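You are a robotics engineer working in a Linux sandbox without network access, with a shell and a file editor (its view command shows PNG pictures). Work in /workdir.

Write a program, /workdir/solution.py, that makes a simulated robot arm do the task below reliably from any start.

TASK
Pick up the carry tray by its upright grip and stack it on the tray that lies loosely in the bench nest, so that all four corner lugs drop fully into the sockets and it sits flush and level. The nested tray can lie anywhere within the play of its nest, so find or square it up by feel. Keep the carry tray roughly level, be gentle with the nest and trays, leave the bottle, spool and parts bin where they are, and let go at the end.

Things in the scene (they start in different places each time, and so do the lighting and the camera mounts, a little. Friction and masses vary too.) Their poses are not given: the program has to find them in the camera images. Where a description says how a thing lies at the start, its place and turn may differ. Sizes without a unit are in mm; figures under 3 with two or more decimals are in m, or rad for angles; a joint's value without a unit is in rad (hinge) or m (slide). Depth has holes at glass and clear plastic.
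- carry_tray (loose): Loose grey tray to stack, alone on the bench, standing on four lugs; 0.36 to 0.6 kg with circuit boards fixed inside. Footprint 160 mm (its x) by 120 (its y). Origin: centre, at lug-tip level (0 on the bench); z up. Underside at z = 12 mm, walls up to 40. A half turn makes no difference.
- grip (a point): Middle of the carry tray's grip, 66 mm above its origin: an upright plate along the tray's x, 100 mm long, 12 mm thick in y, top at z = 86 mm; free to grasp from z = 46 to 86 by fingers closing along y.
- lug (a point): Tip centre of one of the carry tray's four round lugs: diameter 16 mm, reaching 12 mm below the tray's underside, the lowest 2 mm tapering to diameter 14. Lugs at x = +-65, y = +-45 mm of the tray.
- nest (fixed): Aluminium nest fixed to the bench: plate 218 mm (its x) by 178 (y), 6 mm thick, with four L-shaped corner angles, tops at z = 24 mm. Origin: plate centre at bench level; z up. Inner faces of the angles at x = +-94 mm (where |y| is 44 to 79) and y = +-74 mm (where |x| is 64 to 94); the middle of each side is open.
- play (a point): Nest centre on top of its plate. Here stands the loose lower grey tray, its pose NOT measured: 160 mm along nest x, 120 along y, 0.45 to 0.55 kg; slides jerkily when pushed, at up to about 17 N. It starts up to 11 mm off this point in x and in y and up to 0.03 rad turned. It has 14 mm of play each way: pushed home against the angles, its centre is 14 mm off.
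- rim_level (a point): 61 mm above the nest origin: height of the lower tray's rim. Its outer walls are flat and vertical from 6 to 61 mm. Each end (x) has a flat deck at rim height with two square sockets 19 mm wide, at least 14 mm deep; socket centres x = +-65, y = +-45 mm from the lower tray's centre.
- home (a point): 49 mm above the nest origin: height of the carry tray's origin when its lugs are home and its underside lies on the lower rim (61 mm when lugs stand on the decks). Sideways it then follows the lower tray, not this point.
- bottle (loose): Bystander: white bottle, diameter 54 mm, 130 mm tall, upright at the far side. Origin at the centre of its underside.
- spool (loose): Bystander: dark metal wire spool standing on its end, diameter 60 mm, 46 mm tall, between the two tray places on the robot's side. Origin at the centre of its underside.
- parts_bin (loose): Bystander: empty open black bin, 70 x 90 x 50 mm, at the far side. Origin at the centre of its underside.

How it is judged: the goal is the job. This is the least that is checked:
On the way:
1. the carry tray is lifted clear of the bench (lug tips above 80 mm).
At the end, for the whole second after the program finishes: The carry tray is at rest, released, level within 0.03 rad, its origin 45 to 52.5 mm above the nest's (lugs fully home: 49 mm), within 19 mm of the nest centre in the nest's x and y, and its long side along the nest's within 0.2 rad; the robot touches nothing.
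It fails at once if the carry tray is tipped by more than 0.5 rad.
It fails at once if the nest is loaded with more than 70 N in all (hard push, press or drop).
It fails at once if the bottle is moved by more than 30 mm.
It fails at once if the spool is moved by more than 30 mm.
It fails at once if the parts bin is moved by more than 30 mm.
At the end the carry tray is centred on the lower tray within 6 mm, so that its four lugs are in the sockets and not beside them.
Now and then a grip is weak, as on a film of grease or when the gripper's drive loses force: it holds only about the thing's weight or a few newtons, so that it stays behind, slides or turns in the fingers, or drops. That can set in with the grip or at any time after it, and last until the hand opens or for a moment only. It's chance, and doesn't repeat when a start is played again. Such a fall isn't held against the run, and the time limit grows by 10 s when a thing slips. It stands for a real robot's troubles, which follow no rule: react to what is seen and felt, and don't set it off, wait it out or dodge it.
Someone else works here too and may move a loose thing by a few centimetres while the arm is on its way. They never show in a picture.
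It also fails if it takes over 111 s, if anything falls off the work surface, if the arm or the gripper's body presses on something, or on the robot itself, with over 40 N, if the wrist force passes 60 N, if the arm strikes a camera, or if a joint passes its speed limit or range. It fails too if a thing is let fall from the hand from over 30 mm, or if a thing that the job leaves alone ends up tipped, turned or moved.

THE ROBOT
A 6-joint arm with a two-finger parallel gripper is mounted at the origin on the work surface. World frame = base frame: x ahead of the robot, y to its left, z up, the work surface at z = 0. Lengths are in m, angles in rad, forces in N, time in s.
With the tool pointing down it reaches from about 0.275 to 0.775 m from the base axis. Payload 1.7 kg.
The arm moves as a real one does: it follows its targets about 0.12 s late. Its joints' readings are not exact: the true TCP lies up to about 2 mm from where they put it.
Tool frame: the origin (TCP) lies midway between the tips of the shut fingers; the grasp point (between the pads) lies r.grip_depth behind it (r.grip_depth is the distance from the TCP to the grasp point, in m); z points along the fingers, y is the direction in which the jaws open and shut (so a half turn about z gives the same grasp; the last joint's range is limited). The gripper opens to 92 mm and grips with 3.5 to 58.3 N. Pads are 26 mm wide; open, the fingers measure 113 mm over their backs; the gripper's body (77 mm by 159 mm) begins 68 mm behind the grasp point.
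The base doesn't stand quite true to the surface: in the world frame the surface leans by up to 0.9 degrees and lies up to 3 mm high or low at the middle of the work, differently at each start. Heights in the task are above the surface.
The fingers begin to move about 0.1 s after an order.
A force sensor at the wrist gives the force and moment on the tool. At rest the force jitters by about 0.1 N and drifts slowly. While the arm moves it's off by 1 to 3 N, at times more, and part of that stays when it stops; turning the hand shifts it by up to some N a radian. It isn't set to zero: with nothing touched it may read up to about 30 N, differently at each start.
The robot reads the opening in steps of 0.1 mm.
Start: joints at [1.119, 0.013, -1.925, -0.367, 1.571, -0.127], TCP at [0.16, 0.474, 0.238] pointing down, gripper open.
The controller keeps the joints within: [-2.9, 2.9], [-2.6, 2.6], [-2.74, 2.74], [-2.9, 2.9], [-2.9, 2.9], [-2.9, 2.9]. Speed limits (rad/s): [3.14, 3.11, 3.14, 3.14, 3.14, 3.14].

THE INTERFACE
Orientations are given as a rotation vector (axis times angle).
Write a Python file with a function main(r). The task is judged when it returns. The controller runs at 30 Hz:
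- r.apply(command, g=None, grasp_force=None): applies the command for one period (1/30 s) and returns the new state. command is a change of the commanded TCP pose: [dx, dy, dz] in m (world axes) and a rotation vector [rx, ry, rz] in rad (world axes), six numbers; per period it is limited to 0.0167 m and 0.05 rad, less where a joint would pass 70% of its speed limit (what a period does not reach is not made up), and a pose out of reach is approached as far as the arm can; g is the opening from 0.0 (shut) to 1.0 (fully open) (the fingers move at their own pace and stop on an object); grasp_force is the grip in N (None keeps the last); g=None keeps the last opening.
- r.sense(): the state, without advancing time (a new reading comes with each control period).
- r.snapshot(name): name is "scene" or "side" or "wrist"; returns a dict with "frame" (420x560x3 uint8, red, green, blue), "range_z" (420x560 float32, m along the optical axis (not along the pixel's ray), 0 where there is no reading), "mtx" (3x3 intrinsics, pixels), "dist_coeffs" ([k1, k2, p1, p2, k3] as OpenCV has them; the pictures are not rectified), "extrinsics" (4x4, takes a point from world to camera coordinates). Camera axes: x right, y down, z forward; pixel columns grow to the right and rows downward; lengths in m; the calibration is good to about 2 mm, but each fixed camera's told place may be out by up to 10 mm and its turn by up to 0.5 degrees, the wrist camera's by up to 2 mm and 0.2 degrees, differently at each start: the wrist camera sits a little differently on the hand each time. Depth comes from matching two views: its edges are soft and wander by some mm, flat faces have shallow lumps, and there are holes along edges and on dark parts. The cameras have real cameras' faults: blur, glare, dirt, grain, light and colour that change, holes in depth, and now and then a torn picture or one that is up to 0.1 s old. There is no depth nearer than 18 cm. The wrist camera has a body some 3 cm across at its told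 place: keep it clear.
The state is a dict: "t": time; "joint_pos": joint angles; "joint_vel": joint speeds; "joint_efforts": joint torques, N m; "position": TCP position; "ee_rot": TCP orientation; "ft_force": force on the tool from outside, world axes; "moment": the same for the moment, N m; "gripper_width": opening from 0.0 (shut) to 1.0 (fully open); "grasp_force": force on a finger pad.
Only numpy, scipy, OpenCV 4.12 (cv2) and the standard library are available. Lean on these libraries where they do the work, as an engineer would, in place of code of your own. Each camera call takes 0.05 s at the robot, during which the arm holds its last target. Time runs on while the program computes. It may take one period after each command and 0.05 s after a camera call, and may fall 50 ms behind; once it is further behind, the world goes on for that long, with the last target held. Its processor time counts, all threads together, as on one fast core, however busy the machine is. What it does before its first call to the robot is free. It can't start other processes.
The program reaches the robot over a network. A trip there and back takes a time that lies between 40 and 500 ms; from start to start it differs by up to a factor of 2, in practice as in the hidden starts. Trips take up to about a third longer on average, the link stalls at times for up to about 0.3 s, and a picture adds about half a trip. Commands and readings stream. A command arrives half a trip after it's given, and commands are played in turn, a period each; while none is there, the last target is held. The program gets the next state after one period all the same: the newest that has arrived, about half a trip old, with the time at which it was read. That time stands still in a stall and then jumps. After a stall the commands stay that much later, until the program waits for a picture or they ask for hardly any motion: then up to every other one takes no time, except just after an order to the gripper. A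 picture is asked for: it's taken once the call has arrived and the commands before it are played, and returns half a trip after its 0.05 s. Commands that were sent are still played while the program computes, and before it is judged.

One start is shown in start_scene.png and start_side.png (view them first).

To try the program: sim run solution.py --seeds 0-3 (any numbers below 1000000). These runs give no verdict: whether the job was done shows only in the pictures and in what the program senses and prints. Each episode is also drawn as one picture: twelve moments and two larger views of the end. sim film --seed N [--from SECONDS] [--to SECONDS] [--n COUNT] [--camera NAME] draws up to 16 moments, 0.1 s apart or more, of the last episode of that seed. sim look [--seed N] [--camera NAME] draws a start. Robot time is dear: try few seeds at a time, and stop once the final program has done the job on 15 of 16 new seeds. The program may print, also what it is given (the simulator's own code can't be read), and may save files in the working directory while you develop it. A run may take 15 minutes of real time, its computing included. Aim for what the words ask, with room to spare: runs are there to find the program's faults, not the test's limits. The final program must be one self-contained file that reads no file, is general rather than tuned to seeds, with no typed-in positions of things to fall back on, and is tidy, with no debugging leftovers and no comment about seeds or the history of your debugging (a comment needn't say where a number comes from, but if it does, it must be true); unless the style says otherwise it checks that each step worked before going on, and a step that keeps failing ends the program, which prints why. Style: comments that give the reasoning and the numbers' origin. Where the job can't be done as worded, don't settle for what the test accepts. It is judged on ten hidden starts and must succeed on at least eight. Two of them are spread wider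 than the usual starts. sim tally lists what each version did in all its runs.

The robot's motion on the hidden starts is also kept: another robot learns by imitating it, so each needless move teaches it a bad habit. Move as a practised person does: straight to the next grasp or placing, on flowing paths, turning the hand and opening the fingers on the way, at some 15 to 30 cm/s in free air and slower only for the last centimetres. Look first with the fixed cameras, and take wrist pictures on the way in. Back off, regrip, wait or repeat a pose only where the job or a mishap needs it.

View /workdir/start_scene.png

View /workdir/start_side.png

```bash
cd /workdir; ls -la; sim --help; sim run --help; nproc; python3 -V; python3 -c "import numpy, scipy, cv2; print(numpy.__version__, scipy.__version__, cv2.__version__)"; python3 -c "import matplotlib"
```

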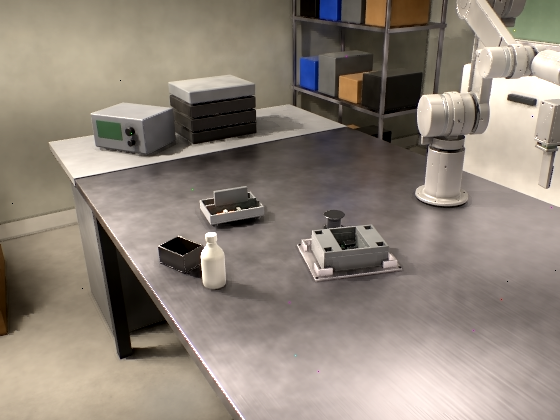

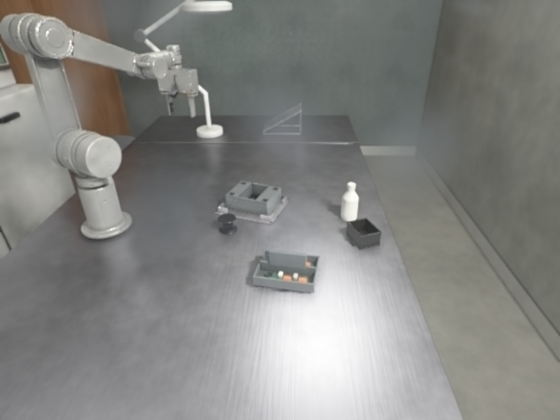

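```text
total 496
drwxr-xr-x  3 agent agent   4096 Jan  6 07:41 .
drwxr-xr-x 23 root  root    4096 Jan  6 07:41 ..
drwxr-xr-x  2 agent agent   4096 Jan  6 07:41 pics
-rw-r--r--  1 agent agent 276241 Jan  1  1970 start_scene.png
-rw-r--r--  1 agent agent 213043 Jan  1  1970 start_side.png
usage: sim [-h] {run,look,film,tally} ...

positional arguments:
  {run,look,film,tally}

options:
  -h, --help            show this help message and exit
usage: sim run [-h] [--seeds SEEDS] [--film] program

positional arguments:
  program

options:
  -h, --help     show this help message and exit
  --seeds SEEDS
  --film
4
Python 3.13.15
2.3.5 1.16.1 4.12.0
Traceback (most recent call last):
  File "<string>", line 1, in <module>
    import matplotlib
ModuleNotFoundError: No module named 'matplotlib'
```

```bash
cd /workdir; mkdir -p dev data; sim look --help; sim film --help; cat > dev/probe0.py <<'E'
import numpy as np, pickle, time, os
def main(r):
    s=r.sense(); print(s, r.grip_depth, [a for a in dir(r) if not a.startswith('_')])
    out={}
    for n in ['scene','side','wrist']:
        out[n]=r.snapshot(n); print(n, r.sense()['t'], out[n]['mtx'], out[n]['dist_coeffs'], np.linalg.inv(out[n]['extrinsics']))
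    out['s']=r.sense()
    pickle.dump(out,open('/workdir/data/p0_%d.pkl'%len([f for f in os.listdir('/workdir/data') if f.startswith('p0')]),'wb'))
E
sim run dev/probe0.py --seeds 0; ls data pics
```

```text
usage: sim look [-h] [--seed SEED] [--camera CAMERA]

options:
  -h, --help       show this help message and exit
  --seed SEED
  --camera CAMERA
usage: sim film [-h] [--seed SEED] [--from START] [--to STOP] [--n N]
                [--camera CAMERA]

options:
  -h, --help       show this help message and exit
  --seed SEED
  --from START
  --to STOP
  --n N
  --camera CAMERA
seed 0: ran (2.18 s)
  peaks (forces smoothed over 0.04 s; joint_speed as a share of its limit): {'wrist_N': 0.03, 'joint_speed': 0.0}
  printed:
    {'t': 0.0, 'joint_pos': array([ 1.11919964,  0.01329812, -1.92600244, -0.36719941,  1.5708015 ,
           -0.1268042 ]), 'joint_vel': array([ 7.57010960e-04, -2.91135650e-04, -1.08094377e-03, -4.27849724e-06,
           -1.43488349e-03, -9.41521462e-06]), 'joint_efforts': array([-1.77038516e-02, -1.74638630e+01,  1.54574712e+01, -3.17407643e+00,
           -7.20238839e-03,  4.00394829e-03]), 'position': array([0.1594309 , 0.47362066, 0.23795585]), 'ee_rot': array([ 2.55088220e+00,  1.83268298e+00, -1.80595159e-03]), 'ft_force': array([ 2.39367353,  4.46173032, -7.46453686]), 'moment': array([ 0.1115838 , -0.1415944 , -0.04825026]), 'grasp_force': 0.0, 'gripper_width': 0.9999564933652382} 0.0115 ['IKError', 'apply', 'grip_depth', 'sense', 'snapshot']
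    scene 0.2083 [[539.58333333   0.         279.5       ]
     [  0.         539.58333333 209.5       ]
     [  0.           0.           1.        ]] [0. 0. 0. 0. 0.] [[-0.86381586  0.21861874 -0.45390308  1.20448675]
     [ 0.50355359  0.40325842 -0.76407881  1.06600083]
     [ 0.01599829 -0.88858792 -0.45842727  0.71296194]
     [ 0.          0.          0.          1.        ]]
    side 0.5 [[372.505   0.    279.5  ]
     [  0.    372.505 209.5  ]
     [  0.      0.      1.   ]] [-0.05  0.06  0.    0.    0.  ] [[ 0.99593288  0.05035945 -0.07471021  0.66433745]
     [ 0.08989394 -0.4995972   0.86158094 -1.01464736]
     [ 0.00606373 -0.86479279 -0.50209229  0.6428047 ]
     [ 0.          0.          0.          1.        ]]
    wrist 0.8 [[202.48566722   0.         281.72108731]
     [  0.         202.60329489 212.66902801]
     [  0.           0.           1.        ]] [0. 0. 0. 0. 0.] [[ 9.47816073e-01 -3.04587838e-01 -9.41856726e-02  1.78011187e-01]
     [-3.18816877e-01 -9.06159035e-01 -2.77905743e-01  5.55431651e-01]
     [-7.00488827e-04  2.93431512e-01 -9.55979841e-01  3.99509773e-01]
     [ 0.00000000e+00  0.00000000e+00  0.00000000e+00  1.00000000e+00]]
1 run
data:
p0_0.pkl

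pics:
```

```bash
cd /workdir; cat > dev/util.py <<'E'
import numpy as np, cv2, pickle
def cloud(s):
    d=s['range_z']; h,w=d.shape
    uv=np.stack(np.meshgrid(np.arange(w),np.arange(h)),-1).reshape(-1,1,2).astype(np.float32)
    n=cv2.undistortPoints(uv,s['mtx'],np.asarray(s['dist_coeffs'],float)).reshape(h,w,2)
    P=np.dstack([n*d[...,None],d]); T=np.linalg.inv(s['extrinsics'])
    W=P@T[:3,:3].T+T[:3,3]; W[d<=0]=np.nan
    return W
def top(s,x0=0.2,x1=0.9,y0=-0.45,y1=0.45,res=0.002,zmax=0.1):
    W=cloud(s).reshape(-1,3); c=s['frame'].reshape(-1,3)
    m=np.isfinite(W[:,0])&(W[:,0]>x0)&(W[:,0]<x1)&(W[:,1]>y0)&(W[:,1]<y1)&(W[:,2]<0.16)
    W=W[m];c=c[m];o=np.argsort(W[:,2]);W=W[o];c=c[o]
    H=int((x1-x0)/res)+1;Wd=int((y1-y0)/res)+1
    i=((x1-W[:,0])/res).astype(int);j=((y1-W[:,1])/res).astype(int)
    im=np.zeros((H,Wd,3),np.uint8)
    im[i,j]=cv2.applyColorMap(np.clip((W[:,2]+0.01)/(zmax+.01)*255,0,255).astype(np.uint8),cv2.COLORMAP_TURBO)[:,0]
    return im
def hmap(s,zmax=0.1):
    W=cloud(s); z=np.nan_to_num(W[...,2],nan=-1)
    im=cv2.applyColorMap(np.clip((z+0.01)/(zmax+.01)*255,0,255).astype(np.uint8),cv2.COLORMAP_TURBO); im[z==-1]=0
    return im
E
python3 - <<'E'
import sys; sys.path.insert(0,'dev')
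from util import *
o=pickle.load(open('data/p0_0.pkl','rb'))
rows=[np.hstack([o[n]['frame'][...,::-1],hmap(o[n])]) for n in ['scene','side','wrist']]
cv2.imwrite('pics/a.png',np.vstack(rows))
cv2.imwrite('pics/b.png',cv2.resize(np.hstack([top(o[n]) for n in ['scene','side']]),None,fx=2,fy=2,interpolation=0))
E
```

View /workdir/pics/a.png

View /workdir/pics/b.png

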